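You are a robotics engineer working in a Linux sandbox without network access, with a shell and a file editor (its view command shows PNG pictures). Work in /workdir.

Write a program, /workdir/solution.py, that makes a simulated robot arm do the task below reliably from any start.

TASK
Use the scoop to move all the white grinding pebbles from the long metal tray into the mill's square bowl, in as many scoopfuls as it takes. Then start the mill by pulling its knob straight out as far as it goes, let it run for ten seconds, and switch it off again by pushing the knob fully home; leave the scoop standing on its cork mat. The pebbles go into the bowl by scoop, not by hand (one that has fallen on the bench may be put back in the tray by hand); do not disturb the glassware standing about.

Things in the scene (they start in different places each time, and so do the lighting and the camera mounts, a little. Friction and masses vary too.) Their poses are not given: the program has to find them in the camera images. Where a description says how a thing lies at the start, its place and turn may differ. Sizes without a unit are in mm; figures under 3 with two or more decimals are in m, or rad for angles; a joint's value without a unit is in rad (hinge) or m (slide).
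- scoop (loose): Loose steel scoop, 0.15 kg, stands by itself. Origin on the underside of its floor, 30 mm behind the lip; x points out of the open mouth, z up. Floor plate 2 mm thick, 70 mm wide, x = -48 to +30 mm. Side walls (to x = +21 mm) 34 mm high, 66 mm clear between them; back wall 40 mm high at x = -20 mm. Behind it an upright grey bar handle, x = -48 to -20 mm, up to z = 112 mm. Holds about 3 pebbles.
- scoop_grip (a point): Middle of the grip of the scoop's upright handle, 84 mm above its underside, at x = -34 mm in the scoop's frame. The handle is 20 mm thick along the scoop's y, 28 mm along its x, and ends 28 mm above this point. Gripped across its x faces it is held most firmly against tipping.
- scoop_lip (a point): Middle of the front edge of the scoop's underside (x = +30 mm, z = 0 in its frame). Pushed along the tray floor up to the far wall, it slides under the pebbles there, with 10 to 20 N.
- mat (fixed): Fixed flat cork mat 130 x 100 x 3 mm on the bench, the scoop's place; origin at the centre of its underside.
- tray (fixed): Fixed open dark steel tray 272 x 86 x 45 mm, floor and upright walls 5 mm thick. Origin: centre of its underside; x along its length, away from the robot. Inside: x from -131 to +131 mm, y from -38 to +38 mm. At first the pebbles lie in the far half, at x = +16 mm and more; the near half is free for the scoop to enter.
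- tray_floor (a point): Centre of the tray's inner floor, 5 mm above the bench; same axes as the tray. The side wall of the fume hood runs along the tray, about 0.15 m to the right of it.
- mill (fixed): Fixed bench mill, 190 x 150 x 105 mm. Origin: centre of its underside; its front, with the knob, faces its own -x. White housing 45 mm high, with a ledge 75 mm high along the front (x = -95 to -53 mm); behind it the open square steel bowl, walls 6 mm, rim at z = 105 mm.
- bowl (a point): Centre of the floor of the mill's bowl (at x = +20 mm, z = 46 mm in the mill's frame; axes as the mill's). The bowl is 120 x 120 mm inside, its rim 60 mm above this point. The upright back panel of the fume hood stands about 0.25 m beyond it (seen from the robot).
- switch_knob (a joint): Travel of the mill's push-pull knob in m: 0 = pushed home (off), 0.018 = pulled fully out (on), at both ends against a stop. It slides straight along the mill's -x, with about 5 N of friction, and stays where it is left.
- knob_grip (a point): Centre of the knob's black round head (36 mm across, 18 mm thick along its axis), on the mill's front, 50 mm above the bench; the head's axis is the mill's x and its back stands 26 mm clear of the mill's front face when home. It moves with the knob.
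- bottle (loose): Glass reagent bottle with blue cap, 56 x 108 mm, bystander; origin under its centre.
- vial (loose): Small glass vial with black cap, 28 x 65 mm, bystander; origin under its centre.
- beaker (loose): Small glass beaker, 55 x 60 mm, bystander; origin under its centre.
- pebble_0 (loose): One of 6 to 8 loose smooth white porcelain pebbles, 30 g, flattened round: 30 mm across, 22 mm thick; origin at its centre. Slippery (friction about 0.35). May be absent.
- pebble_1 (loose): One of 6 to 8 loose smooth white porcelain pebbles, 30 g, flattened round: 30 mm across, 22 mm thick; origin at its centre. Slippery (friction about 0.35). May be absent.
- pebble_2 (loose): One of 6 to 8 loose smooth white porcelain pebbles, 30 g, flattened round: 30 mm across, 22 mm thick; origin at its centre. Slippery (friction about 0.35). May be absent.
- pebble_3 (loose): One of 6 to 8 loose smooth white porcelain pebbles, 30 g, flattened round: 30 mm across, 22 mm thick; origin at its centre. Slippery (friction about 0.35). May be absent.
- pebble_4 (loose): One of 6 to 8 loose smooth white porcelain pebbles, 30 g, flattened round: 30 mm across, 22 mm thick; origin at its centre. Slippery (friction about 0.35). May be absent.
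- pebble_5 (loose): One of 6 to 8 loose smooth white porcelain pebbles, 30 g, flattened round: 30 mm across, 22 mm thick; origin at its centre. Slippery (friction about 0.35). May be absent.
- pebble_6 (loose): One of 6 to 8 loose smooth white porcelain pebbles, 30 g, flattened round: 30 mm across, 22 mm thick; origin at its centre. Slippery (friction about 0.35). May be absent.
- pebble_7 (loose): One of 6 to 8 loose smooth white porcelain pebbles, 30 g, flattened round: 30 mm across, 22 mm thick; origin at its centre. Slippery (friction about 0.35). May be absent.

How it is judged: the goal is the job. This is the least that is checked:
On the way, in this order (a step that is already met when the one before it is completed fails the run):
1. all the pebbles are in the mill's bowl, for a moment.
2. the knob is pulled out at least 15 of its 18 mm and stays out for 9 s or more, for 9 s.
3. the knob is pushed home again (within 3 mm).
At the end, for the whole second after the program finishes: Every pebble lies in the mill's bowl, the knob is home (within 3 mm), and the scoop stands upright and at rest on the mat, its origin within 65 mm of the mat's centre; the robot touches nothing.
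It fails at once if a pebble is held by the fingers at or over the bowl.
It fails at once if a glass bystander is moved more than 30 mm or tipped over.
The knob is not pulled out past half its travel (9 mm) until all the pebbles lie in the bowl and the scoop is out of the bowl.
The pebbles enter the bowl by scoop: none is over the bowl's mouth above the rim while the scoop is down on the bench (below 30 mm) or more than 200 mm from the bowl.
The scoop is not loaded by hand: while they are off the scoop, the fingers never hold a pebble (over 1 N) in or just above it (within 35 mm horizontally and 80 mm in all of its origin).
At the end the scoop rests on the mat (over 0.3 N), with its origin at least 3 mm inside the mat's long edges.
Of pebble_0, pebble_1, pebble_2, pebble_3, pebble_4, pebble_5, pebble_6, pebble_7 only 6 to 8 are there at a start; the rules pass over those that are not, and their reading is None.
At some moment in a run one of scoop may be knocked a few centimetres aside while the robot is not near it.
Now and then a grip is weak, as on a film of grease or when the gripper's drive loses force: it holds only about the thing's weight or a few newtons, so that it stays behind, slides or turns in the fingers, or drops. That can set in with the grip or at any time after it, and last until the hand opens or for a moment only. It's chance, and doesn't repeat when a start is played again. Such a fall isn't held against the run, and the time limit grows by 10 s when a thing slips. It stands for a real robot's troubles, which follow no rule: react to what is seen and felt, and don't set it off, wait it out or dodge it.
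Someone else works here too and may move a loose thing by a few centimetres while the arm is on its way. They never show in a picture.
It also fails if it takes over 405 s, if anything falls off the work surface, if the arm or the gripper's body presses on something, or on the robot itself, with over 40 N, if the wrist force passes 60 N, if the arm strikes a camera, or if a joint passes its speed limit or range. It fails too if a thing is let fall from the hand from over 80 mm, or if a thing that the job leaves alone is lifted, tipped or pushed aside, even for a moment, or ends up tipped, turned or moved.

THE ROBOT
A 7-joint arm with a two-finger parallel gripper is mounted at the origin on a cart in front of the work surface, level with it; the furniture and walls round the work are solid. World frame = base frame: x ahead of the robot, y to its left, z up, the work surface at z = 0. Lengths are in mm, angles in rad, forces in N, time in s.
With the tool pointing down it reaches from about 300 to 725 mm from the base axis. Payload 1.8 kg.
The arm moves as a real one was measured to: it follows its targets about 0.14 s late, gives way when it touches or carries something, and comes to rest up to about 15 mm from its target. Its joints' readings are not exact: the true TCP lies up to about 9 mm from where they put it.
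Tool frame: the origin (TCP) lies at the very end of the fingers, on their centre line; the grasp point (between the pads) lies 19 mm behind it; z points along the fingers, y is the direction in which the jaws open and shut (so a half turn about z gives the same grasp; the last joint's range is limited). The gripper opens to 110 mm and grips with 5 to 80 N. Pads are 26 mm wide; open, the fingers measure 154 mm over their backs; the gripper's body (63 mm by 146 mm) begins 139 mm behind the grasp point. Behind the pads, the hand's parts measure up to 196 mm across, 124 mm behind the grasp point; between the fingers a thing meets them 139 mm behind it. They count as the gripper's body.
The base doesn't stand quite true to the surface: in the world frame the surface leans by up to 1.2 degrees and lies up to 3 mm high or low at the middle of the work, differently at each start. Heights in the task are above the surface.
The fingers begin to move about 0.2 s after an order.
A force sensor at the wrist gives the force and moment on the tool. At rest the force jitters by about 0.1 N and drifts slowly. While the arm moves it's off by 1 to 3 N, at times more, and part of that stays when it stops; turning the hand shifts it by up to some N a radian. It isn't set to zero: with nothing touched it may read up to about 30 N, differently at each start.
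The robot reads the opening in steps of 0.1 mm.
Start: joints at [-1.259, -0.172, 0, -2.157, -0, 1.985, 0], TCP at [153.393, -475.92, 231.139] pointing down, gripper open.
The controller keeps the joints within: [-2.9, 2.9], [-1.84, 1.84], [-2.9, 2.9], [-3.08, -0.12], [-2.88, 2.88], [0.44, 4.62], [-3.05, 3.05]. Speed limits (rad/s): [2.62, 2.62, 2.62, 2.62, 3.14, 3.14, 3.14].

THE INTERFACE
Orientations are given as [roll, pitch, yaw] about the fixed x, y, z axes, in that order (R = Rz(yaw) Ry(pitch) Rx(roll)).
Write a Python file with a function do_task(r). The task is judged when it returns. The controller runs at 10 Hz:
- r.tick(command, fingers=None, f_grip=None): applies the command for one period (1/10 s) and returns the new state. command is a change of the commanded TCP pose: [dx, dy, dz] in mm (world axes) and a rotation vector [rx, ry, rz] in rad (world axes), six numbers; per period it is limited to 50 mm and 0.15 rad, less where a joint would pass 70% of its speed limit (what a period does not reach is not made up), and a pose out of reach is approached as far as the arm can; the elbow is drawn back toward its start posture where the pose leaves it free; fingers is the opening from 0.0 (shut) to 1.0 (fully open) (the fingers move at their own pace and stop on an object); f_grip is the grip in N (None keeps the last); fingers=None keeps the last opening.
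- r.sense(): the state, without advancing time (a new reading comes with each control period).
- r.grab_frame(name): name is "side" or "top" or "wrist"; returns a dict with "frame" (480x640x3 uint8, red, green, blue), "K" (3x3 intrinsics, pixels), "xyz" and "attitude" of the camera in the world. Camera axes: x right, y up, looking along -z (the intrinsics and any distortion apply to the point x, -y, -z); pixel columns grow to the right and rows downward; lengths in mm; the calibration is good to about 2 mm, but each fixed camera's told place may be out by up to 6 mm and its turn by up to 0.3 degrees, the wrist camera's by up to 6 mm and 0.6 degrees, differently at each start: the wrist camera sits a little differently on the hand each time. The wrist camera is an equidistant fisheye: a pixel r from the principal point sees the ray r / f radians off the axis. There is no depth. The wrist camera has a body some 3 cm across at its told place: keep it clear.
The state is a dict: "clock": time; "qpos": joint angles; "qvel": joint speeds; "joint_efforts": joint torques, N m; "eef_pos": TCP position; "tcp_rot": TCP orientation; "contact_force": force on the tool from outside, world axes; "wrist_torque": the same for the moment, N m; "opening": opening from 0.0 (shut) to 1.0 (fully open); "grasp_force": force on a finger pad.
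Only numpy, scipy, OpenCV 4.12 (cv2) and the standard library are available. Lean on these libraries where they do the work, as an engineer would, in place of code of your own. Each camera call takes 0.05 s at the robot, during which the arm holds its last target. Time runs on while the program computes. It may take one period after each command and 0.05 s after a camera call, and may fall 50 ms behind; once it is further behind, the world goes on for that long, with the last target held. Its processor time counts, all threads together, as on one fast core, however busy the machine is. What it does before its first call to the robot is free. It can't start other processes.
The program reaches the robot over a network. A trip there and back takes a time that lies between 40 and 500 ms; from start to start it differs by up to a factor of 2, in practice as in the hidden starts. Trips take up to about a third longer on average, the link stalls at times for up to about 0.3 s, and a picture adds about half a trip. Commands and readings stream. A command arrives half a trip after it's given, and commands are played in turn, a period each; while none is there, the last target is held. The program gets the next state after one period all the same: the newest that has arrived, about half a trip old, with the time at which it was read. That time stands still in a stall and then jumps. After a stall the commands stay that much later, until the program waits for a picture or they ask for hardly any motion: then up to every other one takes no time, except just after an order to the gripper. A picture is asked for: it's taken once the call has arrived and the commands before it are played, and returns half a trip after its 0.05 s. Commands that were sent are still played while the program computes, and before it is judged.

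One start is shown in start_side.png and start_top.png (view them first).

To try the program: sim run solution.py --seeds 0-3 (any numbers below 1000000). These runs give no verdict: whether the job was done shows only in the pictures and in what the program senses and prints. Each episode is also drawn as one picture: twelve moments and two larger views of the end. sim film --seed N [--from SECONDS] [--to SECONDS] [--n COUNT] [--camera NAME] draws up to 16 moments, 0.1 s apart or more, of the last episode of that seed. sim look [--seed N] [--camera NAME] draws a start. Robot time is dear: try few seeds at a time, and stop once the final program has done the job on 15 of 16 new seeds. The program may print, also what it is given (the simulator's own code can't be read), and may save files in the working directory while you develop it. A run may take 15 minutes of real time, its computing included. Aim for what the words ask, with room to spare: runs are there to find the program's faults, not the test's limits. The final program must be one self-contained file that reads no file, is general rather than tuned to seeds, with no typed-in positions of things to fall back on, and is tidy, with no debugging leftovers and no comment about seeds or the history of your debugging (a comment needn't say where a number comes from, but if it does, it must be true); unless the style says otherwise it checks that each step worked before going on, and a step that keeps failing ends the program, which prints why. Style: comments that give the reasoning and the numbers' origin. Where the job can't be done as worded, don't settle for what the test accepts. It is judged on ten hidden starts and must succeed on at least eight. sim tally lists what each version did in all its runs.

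View /workdir/start_side.png

View /workdir/start_top.png

```bash
cd /workdir; ls -la; sim --help; sim run --help; sim look --help; sim film --help; nproc; python3 -c "import cv2,scipy,numpy;print(cv2.__version__,scipy.__version__,numpy.__version__)"
```

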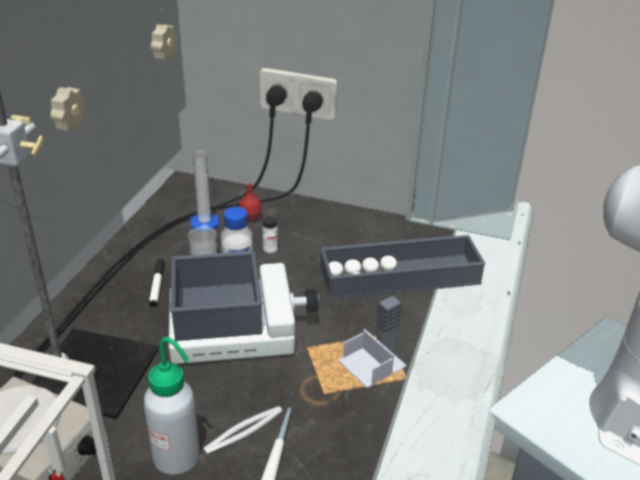

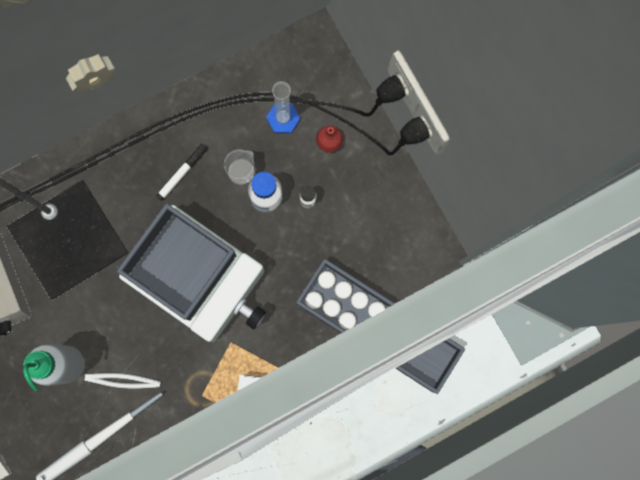

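```text
total 668
drwxr-xr-x  3 agent agent   4096 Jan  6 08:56 .
drwxr-xr-x 23 root  root    4096 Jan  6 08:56 ..
drwxr-xr-x  2 agent agent   4096 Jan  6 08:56 pics
-rw-r--r--  1 agent agent 351769 Jan  1  1970 start_side.png
-rw-r--r--  1 agent agent 315848 Jan  1  1970 start_top.png
usage: sim [-h] {run,look,film,tally} ...

positional arguments:
  {run,look,film,tally}

options:
  -h, --help            show this help message and exit
usage: sim run [-h] [--seeds SEEDS] [--film] program

positional arguments:
  program

options:
  -h, --help     show this help message and exit
  --seeds SEEDS
  --film
usage: sim look [-h] [--seed SEED] [--camera CAMERA]

options:
  -h, --help       show this help message and exit
  --seed SEED
  --camera CAMERA
usage: sim film [-h] [--seed SEED] [--from START] [--to STOP] [--n N]
                [--camera CAMERA]

options:
  -h, --help       show this help message and exit
  --seed SEED
  --from START
  --to STOP
  --n N
  --camera CAMERA
4
4.12.0 1.16.1 2.3.5
```

```bash
cd /workdir; for s in 0 1 2 3 4 5; do for c in side top wrist; do sim look --seed $s --camera $c; done; done; ls pics; sim tally
```

```text
picture: /workdir/pics/look_1.png
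picture: /workdir/pics/look_2.png
picture: /workdir/pics/look_3.png
picture: /workdir/pics/look_4.png
picture: /workdir/pics/look_5.png
picture: /workdir/pics/look_6.png
picture: /workdir/pics/look_7.png
picture: /workdir/pics/look_8.png
picture: /workdir/pics/look_9.png
picture: /workdir/pics/look_10.png
picture: /workdir/pics/look_11.png
picture: /workdir/pics/look_12.png
picture: /workdir/pics/look_13.png
picture: /workdir/pics/look_14.png
picture: /workdir/pics/look_15.png
picture: /workdir/pics/look_16.png
picture: /workdir/pics/look_17.png
picture: /workdir/pics/look_18.png
look_1.png
look_10.png
look_11.png
look_12.png
look_13.png
look_14.png
look_15.png
look_16.png
look_17.png
look_18.png
look_2.png
look_3.png
look_4.png
look_5.png
look_6.png
look_7.png
look_8.png
look_9.png
no runs yet
```

```bash
cd /workdir; python3 -c "
import cv2,numpy as np
for k in range(2):
  rows=[np.hstack([cv2.imread(f'pics/look_{1+3*s+c}.png') for c in range(3)]) for s in range(3*k,3*k+3)]
  cv2.imwrite(f'/tmp/m{k}.png',np.vstack(rows))
"
```

View /tmp/m0.png

View /tmp/m1.png

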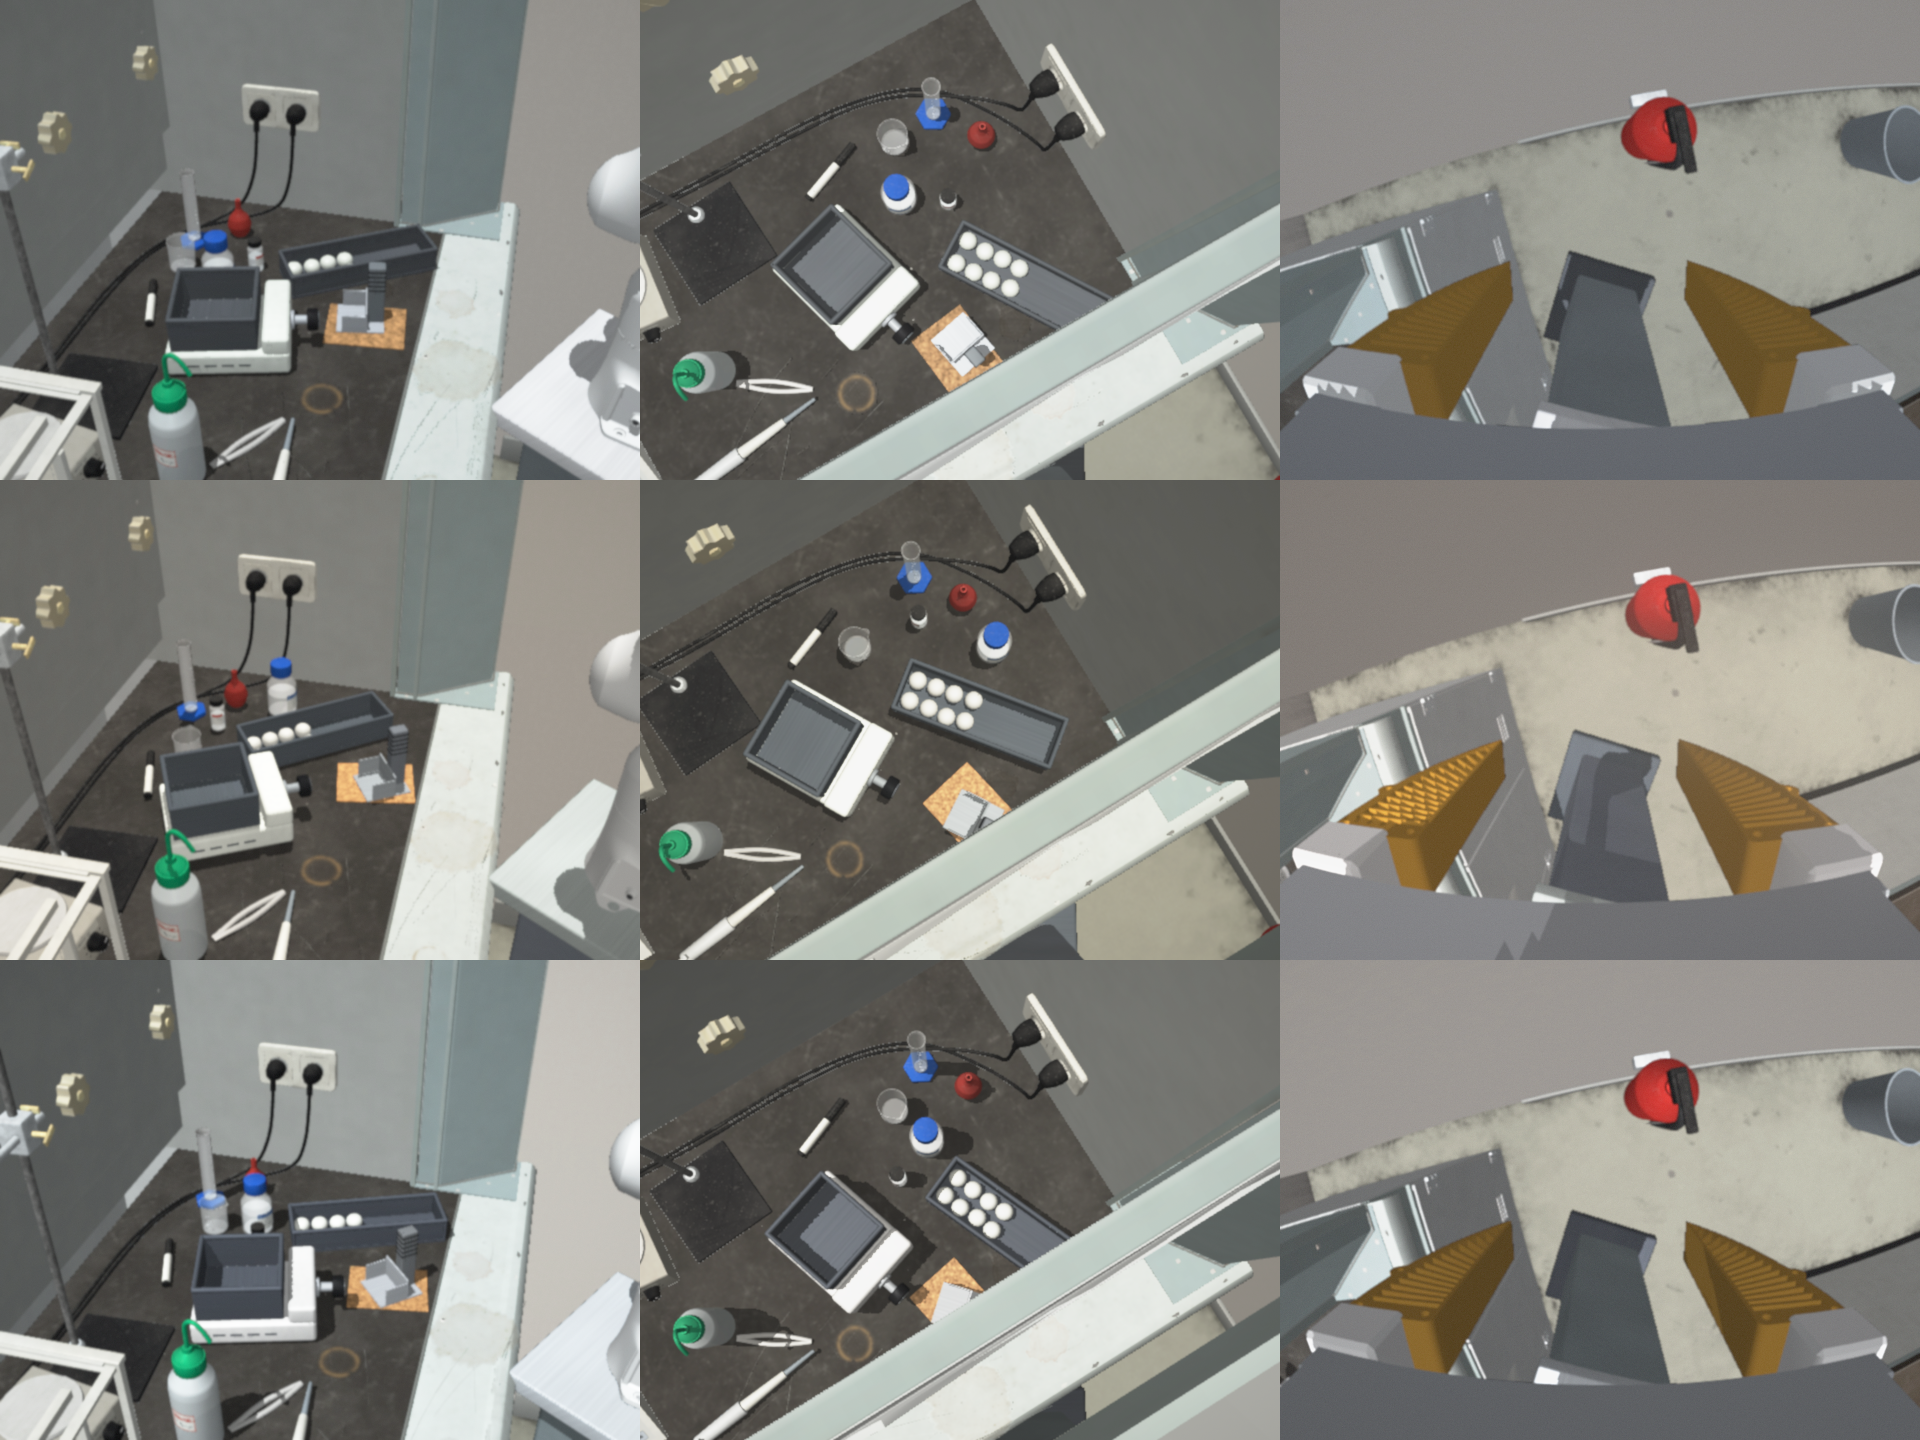

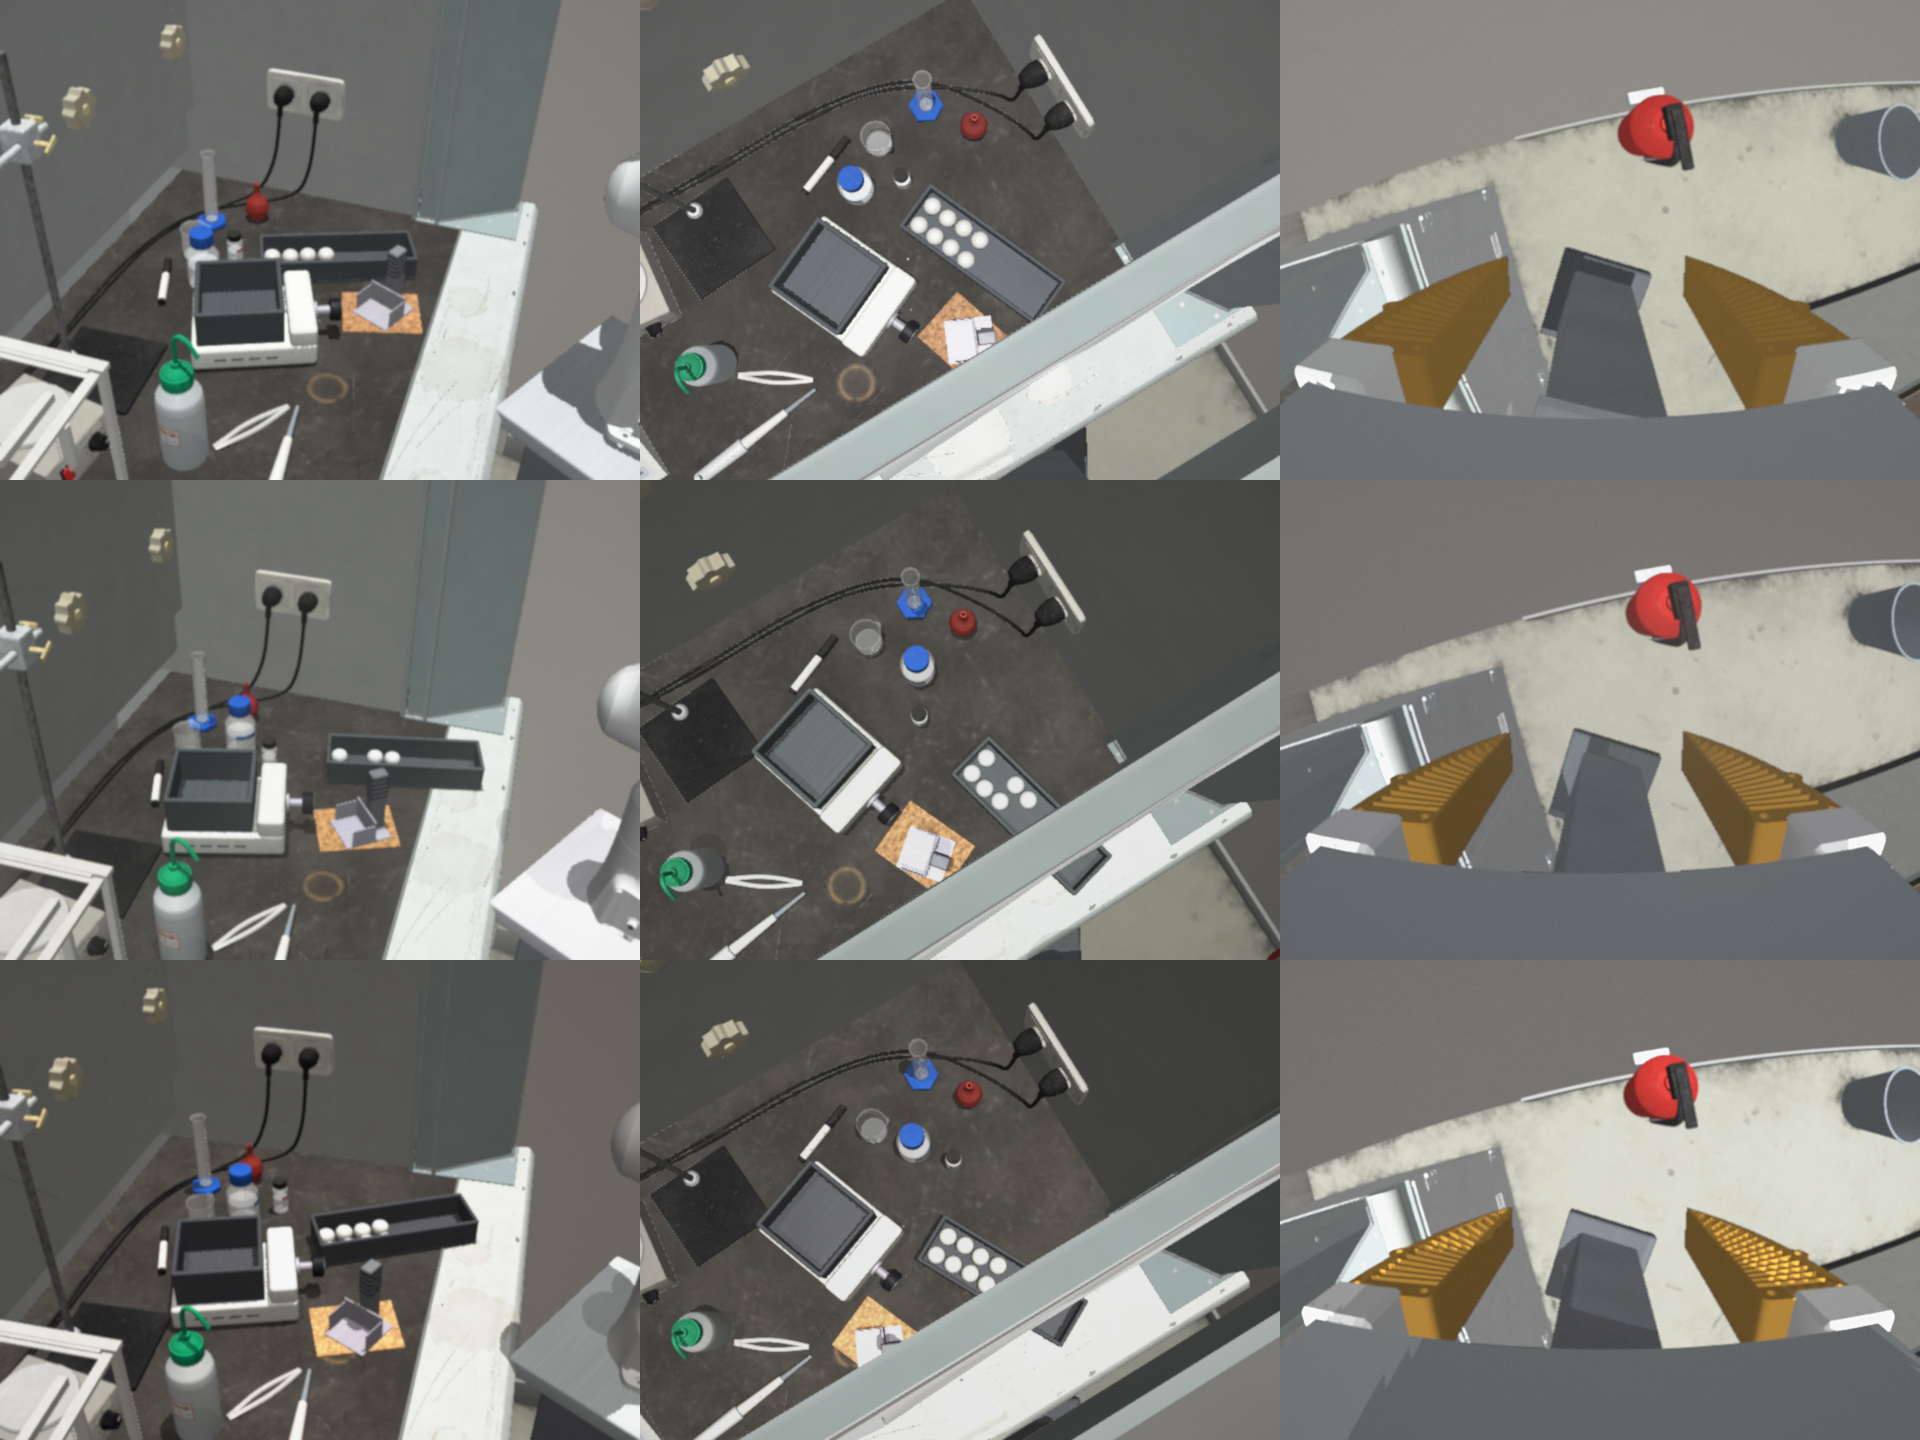

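```bash
cd /workdir; mkdir -p dev data; cat > dev/probe0.py <<'E'
import pickle, time, numpy as np, os
def do_task(r):
    s=r.sense(); print(s)
    d={n:r.grab_frame(n) for n in ('side','top','wrist')}
    for n,f in d.items(): print(n,{k:np.round(v,4).tolist() for k,v in f.items() if k!='frame'})
    d['s']=r.sense()
    print(d['s']['clock'], [a for a in dir(r) if a[0]!='_'], os.getcwd())
    pickle.dump(d,open('data/p0_%d.pkl'%(time.time()*1000),'wb'))
E
time sim run dev/probe0.py --seeds 0-5; ls data pics
```

```text
seed 0: ran (2.22 s)
  peaks (forces smoothed over 0.04 s; joint_speed as a share of its limit): {'wrist_N': 0.04, 'joint_speed': 0.0}
  printed:
    {'clock': 0.0, 'qpos': array([-1.25900447e+00, -1.72482618e-01,  2.23445345e-05, -2.15726965e+00,
           -7.92778146e-08,  1.98513547e+00,  8.55186792e-06]), 'qvel': array([-0.00370627, -0.00170026, -0.00305495, -0.00044452,  0.0016521 ,
            0.00574368,  0.00059645]), 'joint_efforts': array([-8.38425307e-02, -2.66281259e+01, -2.44424770e-01,  2.51600727e+01,
            7.23130018e-01,  2.66661893e+00, -2.20231217e-02]), 'eef_pos': array([ 153.3648464 , -475.80403562,  231.26159627]), 'tcp_rot': array([ 3.14158875e+00, -3.48441281e-04, -1.25899097e+00]), 'contact_force': array([ 2.40748389,  4.57538373, -7.66046312]), 'wrist_torque': array([ 0.14931751, -0.01060063,  0.03923385]), 'grasp_force': 0.0, 'opening': 1.0004343891402716}
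    side {'K': [[775.867, 0.0, 313.5786], [0.0, 775.867, 243.9033], [0.0, 0.0, 1.0]], 'xyz': [-247.1532, 885.3598, 848.4032], 'attitude': [0.955, 0.0212, -2.3485]}
    top {'K': [[841.2544, 0.0, 312.9873], [0.0, 841.2544, 254.0315], [0.0, 0.0, 1.0]], 'xyz': [416.0339, 151.5184, 1389.7599], 'attitude': [0.1086, 0.0092, -1.5681]}
    wrist {'K': [[371.6483, 0.0, 321.1947], [0.0, 371.6483, 237.9341], [0.0, 0.0, 1.0]], 'xyz': [172.8297, -548.813, 453.0009], 'attitude': [-0.2269, -0.0002, -2.8299]}
    0.8333 ['MotionError', 'grab_frame', 'sense', 'tick'] /workdir
seed 1: ran (2.51 s)
  peaks (forces smoothed over 0.04 s; joint_speed as a share of its limit): {'wrist_N': 0.04, 'joint_speed': 0.0}
  printed:
    {'clock': 0.0, 'qpos': array([-1.25899892e+00, -1.72482025e-01,  1.72726460e-05, -2.15727662e+00,
            1.37015900e-06,  1.98514729e+00, -2.09912847e-06]), 'qvel': array([-0.00322669, -0.00059038,  0.00419303,  0.0026991 ,  0.00240863,
            0.00278051,  0.00152247]), 'joint_efforts': array([ 4.38189933e-01, -2.68185282e+01,  3.66512272e-01,  2.51187373e+01,
            7.57315750e-01,  2.64737553e+00, -2.22359047e-02]), 'eef_pos': array([ 153.3659135 , -475.80482616,  231.25904784]), 'tcp_rot': array([ 3.14159094e+00, -3.52699910e-04, -1.25898036e+00]), 'contact_force': array([ 0.66703927, -4.39877974, -1.9763505 ]), 'wrist_torque': array([ 0.01197503, -0.00870458,  0.01146391]), 'grasp_force': 0.0, 'opening': 1.0004343891402716}
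    side {'K': [[775.867, 0.0, 313.5786], [0.0, 775.867, 243.9033], [0.0, 0.0, 1.0]], 'xyz': [-215.5085, 900.6972, 872.2069], 'attitude': [0.9307, -0.0068, -2.3652]}
    top {'K': [[841.2544, 0.0, 312.9873], [0.0, 841.2544, 254.0315], [0.0, 0.0, 1.0]], 'xyz': [438.2381, 157.8129, 1384.3076], 'attitude': [0.0679, -0.0064, -1.59]}
    wrist {'K': [[371.6483, 0.0, 321.1947], [0.0, 371.6483, 237.9341], [0.0, 0.0, 1.0]], 'xyz': [172.8285, -548.812, 453.0], 'attitude': [-0.2269, -0.0002, -2.8299]}
    1.0833 ['MotionError', 'grab_frame', 'sense', 'tick'] /workdir
seed 2: ran (2.27 s)
  peaks (forces smoothed over 0.04 s; joint_speed as a share of its limit): {'wrist_N': 0.04, 'joint_speed': 0.0}
  printed:
    {'clock': 0.0, 'qpos': array([-1.25899189e+00, -1.72476332e-01,  2.79790028e-05, -2.15726948e+00,
           -4.31194242e-06,  1.98515449e+00,  1.41416699e-06]), 'qvel': array([ 0.00236548,  0.00100867,  0.00200364, -0.00324429,  0.00166557,
            0.0007175 ,  0.00038637]), 'joint_efforts': array([-2.08120096e-01, -2.65845034e+01, -3.94191863e-01,  2.51685621e+01,
            7.17009632e-01,  2.67124138e+00, -2.65089516e-02]), 'eef_pos': array([ 153.37409447, -475.80742129,  231.26021289]), 'tcp_rot': array([ 3.14158390e+00, -3.61350671e-04, -1.25896400e+00]), 'contact_force': array([-0.18046446, -1.64584344, -6.58383124]), 'wrist_torque': array([ 0.03570666, -0.09655507,  0.0222022 ]), 'grasp_force': 0.0, 'opening': 1.0004343891402716}
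    side {'K': [[775.867, 0.0, 313.5786], [0.0, 775.867, 243.9033], [0.0, 0.0, 1.0]], 'xyz': [-227.8053, 882.7784, 862.4236], 'attitude': [0.9449, 0.0346, -2.3346]}
    top {'K': [[841.2544, 0.0, 312.9873], [0.0, 841.2544, 254.0315], [0.0, 0.0, 1.0]], 'xyz': [396.6364, 129.1977, 1410.0554], 'attitude': [0.1086, 0.0199, -1.6001]}
    wrist {'K': [[371.6483, 0.0, 321.1947], [0.0, 371.6483, 237.9341], [0.0, 0.0, 1.0]], 'xyz': [172.8401, -548.8148, 452.992], 'attitude': [-0.2269, -0.0002, -2.8298]}
    0.875 ['MotionError', 'grab_frame', 'sense', 'tick'] /workdir
seed 3: ran (2.41 s)
  peaks (forces smoothed over 0.04 s; joint_speed as a share of its limit): {'wrist_N': 0.1, 'joint_speed': 0.0}
  printed:
    {'clock': 0.0, 'qpos': array([-1.25899692e+00, -1.72486080e-01,  3.10635209e-05, -2.15727332e+00,
            8.72534295e-06,  1.98514230e+00,  2.77277134e-06]), 'qvel': array([ 3.75835325e-04,  1.04994899e-03, -4.11945089e-04, -3.20663063e-03,
           -5.05837156e-05, -2.68268449e-03,  1.29846623e-03]), 'joint_efforts': array([-5.50716041e-01, -2.69519548e+01, -7.94860605e-01,  2.50782688e+01,
            6.90319355e-01,  2.63429637e+00, -1.98309776e-02]), 'eef_pos': array([ 153.37511048, -475.8019467 ,  231.26219194]), 'tcp_rot': array([-3.1415900e+00, -3.5505707e-04, -1.2589726e+00]), 'contact_force': array([2.17083522, 0.01998729, 0.2588173 ]), 'wrist_torque': array([-0.00350522, -0.03048099,  0.01397952]), 'grasp_force': 0.0, 'opening': 1.0004343891402716}
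    side {'K': [[775.867, 0.0, 313.5786], [0.0, 775.867, 243.9033], [0.0, 0.0, 1.0]], 'xyz': [-264.6032, 887.3739, 838.1082], 'attitude': [0.9598, -0.0084, -2.2959]}
    top {'K': [[841.2544, 0.0, 312.9873], [0.0, 841.2544, 254.0315], [0.0, 0.0, 1.0]], 'xyz': [388.983, 140.2648, 1400.9502], 'attitude': [0.1116, 0.0097, -1.5831]}
    wrist {'K': [[371.6483, 0.0, 321.1947], [0.0, 371.6483, 237.9341], [0.0, 0.0, 1.0]], 'xyz': [172.8412, -548.8082, 453.0024], 'attitude': [-0.2269, -0.0002, -2.8298]}
    0.9917 ['MotionError', 'grab_frame', 'sense', 'tick'] /workdir
seed 4: ran (2.26 s)
  peaks (forces smoothed over 0.04 s; joint_speed as a share of its limit): {'wrist_N': 0.06, 'joint_speed': 0.0}
  printed:
    {'clock': 0.0, 'qpos': array([-1.25899773e+00, -1.72484824e-01,  1.48115468e-05, -2.15726880e+00,
            2.51497292e-06,  1.98514230e+00, -8.43709817e-06]), 'qvel': array([-1.11837539e-03, -1.90303962e-03, -1.42341241e-03,  1.24350806e-04,
            1.35197475e-03, -7.44103275e-04, -2.18316369e-05]), 'joint_efforts': array([  0.33773411, -26.93846627,   0.24329307,  25.09102001,
             0.74484207,   2.6402036 ,  -0.02764947]), 'eef_pos': array([ 153.36625509, -475.80669545,  231.26370171]), 'tcp_rot': array([ 3.14159241e+00, -3.58319789e-04, -1.25897571e+00]), 'contact_force': array([-5.43528604, -0.48071882, -1.62907706]), 'wrist_torque': array([-0.01972372,  0.14462658,  0.05087278]), 'grasp_force': 0.0, 'opening': 1.0004343891402716}
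    side {'K': [[775.867, 0.0, 313.5786], [0.0, 775.867, 243.9033], [0.0, 0.0, 1.0]], 'xyz': [-230.6614, 904.0745, 870.4879], 'attitude': [0.9558, -0.0313, -2.3223]}
    top {'K': [[841.2544, 0.0, 312.9873], [0.0, 841.2544, 254.0315], [0.0, 0.0, 1.0]], 'xyz': [433.742, 159.3768, 1383.4285], 'attitude': [0.0995, -0.0091, -1.6035]}
    wrist {'K': [[371.6483, 0.0, 321.1947], [0.0, 371.6483, 237.9341], [0.0, 0.0, 1.0]], 'xyz': [172.8223, -548.8116, 453.0012], 'attitude': [-0.2269, -0.0002, -2.8299]}
    0.8667 ['MotionError', 'grab_frame', 'sense', 'tick'] /workdir
seed 5: ran (2.17 s)
  peaks (forces smoothed over 0.04 s; joint_speed as a share of its limit): {'wrist_N': 0.04, 'joint_speed': 0.0}
  printed:
    {'clock': 0.0, 'qpos': array([-1.25899656e+00, -1.72478588e-01,  1.91355616e-05, -2.15727676e+00,
            3.61293628e-06,  1.98514020e+00, -1.02961906e-05]), 'qvel': array([-1.98732726e-03, -3.13829461e-03,  1.32494571e-03, -2.73107918e-05,
            1.69244230e-03, -4.54052881e-03, -1.90523832e-03]), 'joint_efforts': array([-1.33813150e-01, -2.64607633e+01, -3.07248419e-01,  2.51900459e+01,
            7.20158813e-01,  2.68348437e+00, -2.04591134e-02]), 'eef_pos': array([ 153.36760042, -475.8012552 ,  231.25663654]), 'tcp_rot': array([-3.14159263e+00, -3.42026639e-04, -1.25896886e+00]), 'contact_force': array([ 1.02544863, -5.37372561, -1.05851943]), 'wrist_torque': array([-0.36414124, -0.03546449, -0.16219794]), 'grasp_force': 0.0, 'opening': 1.0004343891402716}
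    side {'K': [[775.867, 0.0, 313.5786], [0.0, 775.867, 243.9033], [0.0, 0.0, 1.0]], 'xyz': [-218.5908, 874.9105, 858.2945], 'attitude': [0.9253, 0.0309, -2.3458]}
    top {'K': [[841.2544, 0.0, 312.9873], [0.0, 841.2544, 254.0315], [0.0, 0.0, 1.0]], 'xyz': [392.4638, 130.481, 1408.1366], 'attitude': [0.1161, 0.0154, -1.5906]}
    wrist {'K': [[371.6483, 0.0, 321.1947], [0.0, 371.6483, 237.9341], [0.0, 0.0, 1.0]], 'xyz': [172.8389, -548.8162, 452.9929], 'attitude': [-0.2269, -0.0002, -2.8299]}
    0.7917 ['MotionError', 'grab_frame', 'sense', 'tick'] /workdir
6 run
data:
p0_1799225908416.pkl
p0_1799225908445.pkl
p0_1799225908474.pkl
p0_1799225908729.pkl
p0_1799225912587.pkl
p0_1799225912822.pkl

pics:
look_1.png
look_10.png
look_11.png
look_12.png
look_13.png
look_14.png
look_15.png
look_16.png
look_17.png
look_18.png
look_2.png
look_3.png
look_4.png
look_5.png
look_6.png
look_7.png
look_8.png
look_9.png

real	0m9.496s
user	0m0.021s
sys	0m0.014s
```

```bash
cd /workdir; cat > dev/u.py <<'E'
import pickle,glob,numpy as np,cv2
from scipy.spatial.transform import Rotation as Rot
def Rm(a): return Rot.from_euler('xyz',a).as_matrix()
def proj(f,P,fish=False):
    P=np.asarray(P,float);c=(P-f['xyz'])@Rm(f['attitude'])*[1,-1,-1];K=np.array(f['K'])
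    if fish:
        r=np.hypot(c[...,0],c[...,1]);s=np.arctan2(r,c[...,2])/np.maximum(r,1e-9)
    else: s=1/c[...,2]
    return np.stack([K[0,0]*c[...,0]*s+K[0,2],K[1,1]*c[...,1]*s+K[1,2]],-1)
def ray(f,uv):
    K=np.array(f['K']);d=np.array([(uv[0]-K[0,2])/K[0,0],-(uv[1]-K[1,2])/K[1,1],-1]);return Rm(f['attitude'])@d
def onz(f,uv,z):
    d=ray(f,uv);return f['xyz']+d*(z-f['xyz'][2])/d[2]
def ortho(f,z,x0=0,x1=900,y0=-450,y1=550,fish=False,s=1):
    X,Y=np.meshgrid(np.arange(x1,x0,-s),np.arange(y1,y0,-s),indexing='ij')
    uv=proj(f,np.stack([X,Y,np.full(X.shape,z)],-1),fish).astype(np.float32)
    im=cv2.remap(f['frame'],uv[...,0],uv[...,1],cv2.INTER_LINEAR)[...,::-1].copy()
    for x in range(-1000,1001,100):
        i=int((x1-x)/s);cv2.line(im,(0,i),(3000,i),(0,255,255),1);cv2.putText(im,str(x),(0,i),0,.4,(0,255,255))
        j=int((y1-x)/s);cv2.line(im,(j,0),(j,3000),(0,255,255),1);cv2.putText(im,str(x),(j,12),0,.4,(0,255,255))
    return im
E
cat > /tmp/a.py <<'E'
import sys;sys.path.insert(0,'dev')
from u import *
D=[pickle.load(open(p,'rb')) for p in sorted(glob.glob('data/p0_*'))]
for d in D: print(d['top']['xyz'])
d=[d for d in D if abs(d['top']['xyz'][0]-416)<1][0]
cv2.imwrite('/tmp/o.png',np.hstack([ortho(d['top'],0),ortho(d['side'],0)]))
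def fk(q):
    a=[0,0,0,82.5,-82.5,0,88];dd=[333,0,316,0,384,0,0];al=np.array([0,-1,1,1,-1,1,1])*np.pi/2
    T=np.eye(4);out=[]
    for i in range(7):
        ca,sa,c,s=np.cos(al[i]),np.sin(al[i]),np.cos(q[i]),np.sin(q[i])
        T=T@np.array([[c,-s,0,a[i]],[s*ca,c*ca,-sa,-sa*dd[i]],[s*sa,c*sa,ca,ca*dd[i]],[0,0,0,1]]);out.append(T)
    return out
o=fk(d['s']['qpos']);print([np.round(t[:3,3]) for t in o],o[-1],d['s']['eef_pos'],Rm(d['s']['tcp_rot']))
Rt=Rm(d['s']['tcp_rot']);print(Rt.T@(d['wrist']['xyz']-d['s']['eef_pos']),Rt.T@Rm(d['wrist']['attitude']))
E
python3 /tmp/a.py
```

View /tmp/o.png

```text
[ 416.03388449  151.51840081 1389.75987429]
[ 396.63643623  129.19768762 1410.0553645 ]
[ 388.98303406  140.26479405 1400.9502427 ]
[ 438.23810289  157.81286976 1384.30762397]
[ 392.46380146  130.48101849 1408.13662049]
[ 433.74196135  159.37678436 1383.4285332 ]
[array([  0.,   0., 333.]), array([  0.,   0., 333.]), array([-17.,  52., 644.]), array([  8., -26., 658.]), array([ 126., -392.,  580.]), array([ 126., -392.,  580.]), array([ 153., -476.,  580.])] [[ 3.06779680e-01 -9.51780551e-01  1.06340462e-04  1.53324762e+02]
 [-9.51780489e-01 -3.06779699e-01 -3.42893477e-04 -4.75689985e+02]
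 [ 3.58982437e-04  3.97997489e-06 -9.99999936e-01  5.79561698e+02]
 [ 0.00000000e+00  0.00000000e+00  0.00000000e+00  1.00000000e+00]] [ 153.3618004  -475.80941461  231.26172071] [[ 3.06779680e-01 -9.51780551e-01  1.06340462e-04]
 [-9.51780489e-01 -3.06779699e-01 -3.42893477e-04]
 [ 3.58982437e-04  3.97997489e-06 -9.99999936e-01]]
[  75.53530582    3.8677667  -221.71204627] [[-7.22715674e-05  9.74277471e-01  2.25351734e-01]
 [ 9.99999972e-01  1.20903245e-04 -2.02003071e-04]
 [-2.24052797e-04  2.25351713e-01 -9.74277453e-01]]
```

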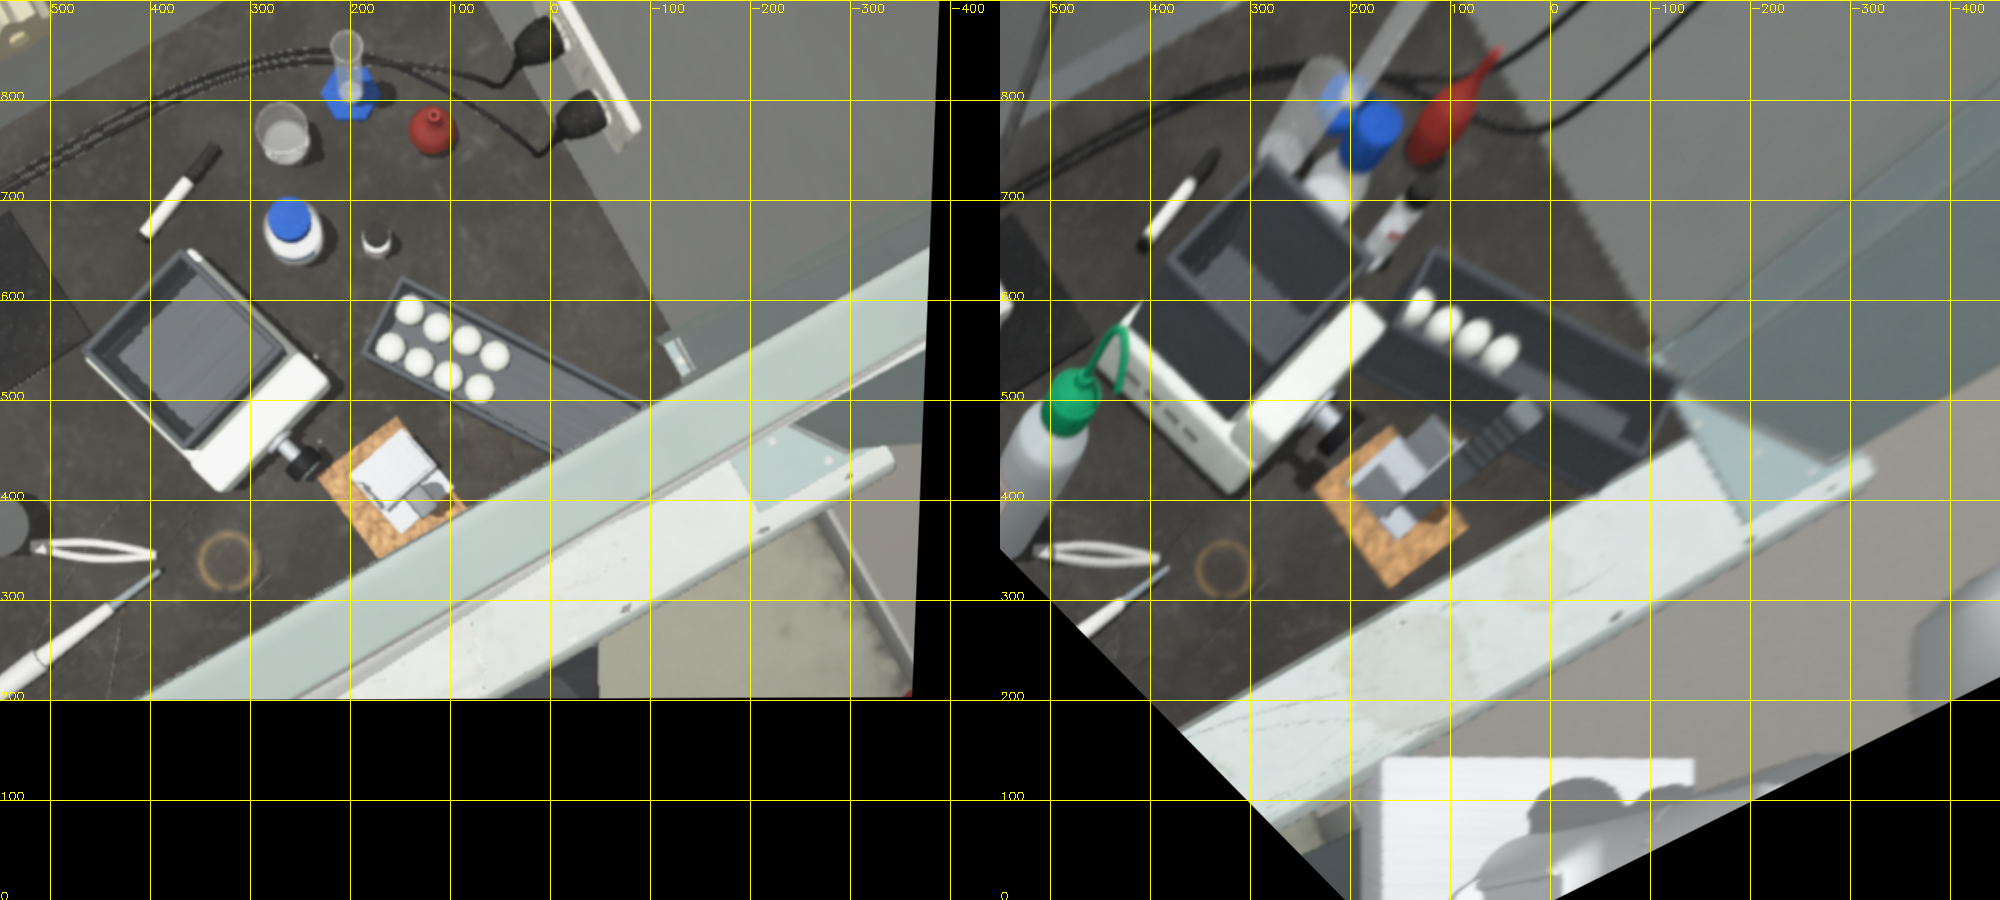

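```bash
cd /workdir; sim film --seed 0 --n 2; sim look --camera foo; cat > /tmp/a.py <<'E'
import sys;sys.path.insert(0,'dev')
from u import *
D=[pickle.load(open(p,'rb')) for p in sorted(glob.glob('data/p0_*'))]
ims=[]
c,s=np.cos(np.radians(30)),np.sin(np.radians(30))
for d in D:
    f=d['top'];U,V=np.meshgrid(np.arange(600,0,-1.),np.arange(100,-200,-1.),indexing='ij')
    uv=proj(f,np.stack([U*c-V*s,U*s+V*c,0*U],-1)).astype(np.float32)
    im=cv2.remap(f['frame'],uv[...,0],uv[...,1],1);ims.append(im[...,::-1])
    g=im[:,:60].mean((1,2));dg=np.diff(g);i=np.where((abs(dg[1:-1])>4)&(abs(dg[1:-1])>=abs(dg[2:]))&(abs(dg[1:-1])>abs(dg[:-2])))[0]
    print(round(f['xyz'][0]*c+f['xyz'][1]*s),round(f['xyz'][2]),[(int(599-k),int(dg[k+1])) for k in i if k>100])
cv2.imwrite('/tmp/o.png',np.hstack(ims))
E
python3 /tmp/a.py
```

View /tmp/o.png

```text
picture: /workdir/pics/part_0_0.png
436 1390 [(383, 14), (379, 23), (305, -11), (301, 16), (288, -6), (279, -6), (277, -6), (275, -6), (273, -6), (271, -7), (269, -7), (267, -6), (265, -6), (263, -6), (261, -6), (259, -6)]
408 1410 [(417, 33), (345, 10), (341, -33), (336, 22), (328, -4), (316, 17), (265, -6), (263, -6), (260, -6), (257, -6), (252, -6), (249, -6), (246, -6), (244, -6), (241, -6), (238, -6), (234, -6)]
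407 1401 [(483, -7), (385, 24), (311, -12), (307, 15), (290, 11), (261, -6), (256, -7), (251, -6), (248, -6), (240, -7), (237, -6), (234, -6), (232, -6)]
458 1384 [(381, 10), (377, 27), (302, -12), (298, 17), (281, 10), (249, -6), (242, -6), (238, -6), (235, -6), (232, -6), (223, -6), (221, -5), (217, -6)]
405 1408 [(495, 4), (443, -5), (425, 4), (420, -7), (349, 11), (345, -22), (340, 18), (319, 12), (272, -6), (267, -6), (262, -6), (260, -6), (256, -6), (253, -6), (251, -6), (248, -6), (245, -6), (243, -6), (241, -6)]
455 1383 [(372, 26), (298, -13), (294, 10), (288, -7), (274, -6), (270, -5), (267, -6), (265, -6)]
refused: cameras: side, top, wrist
```

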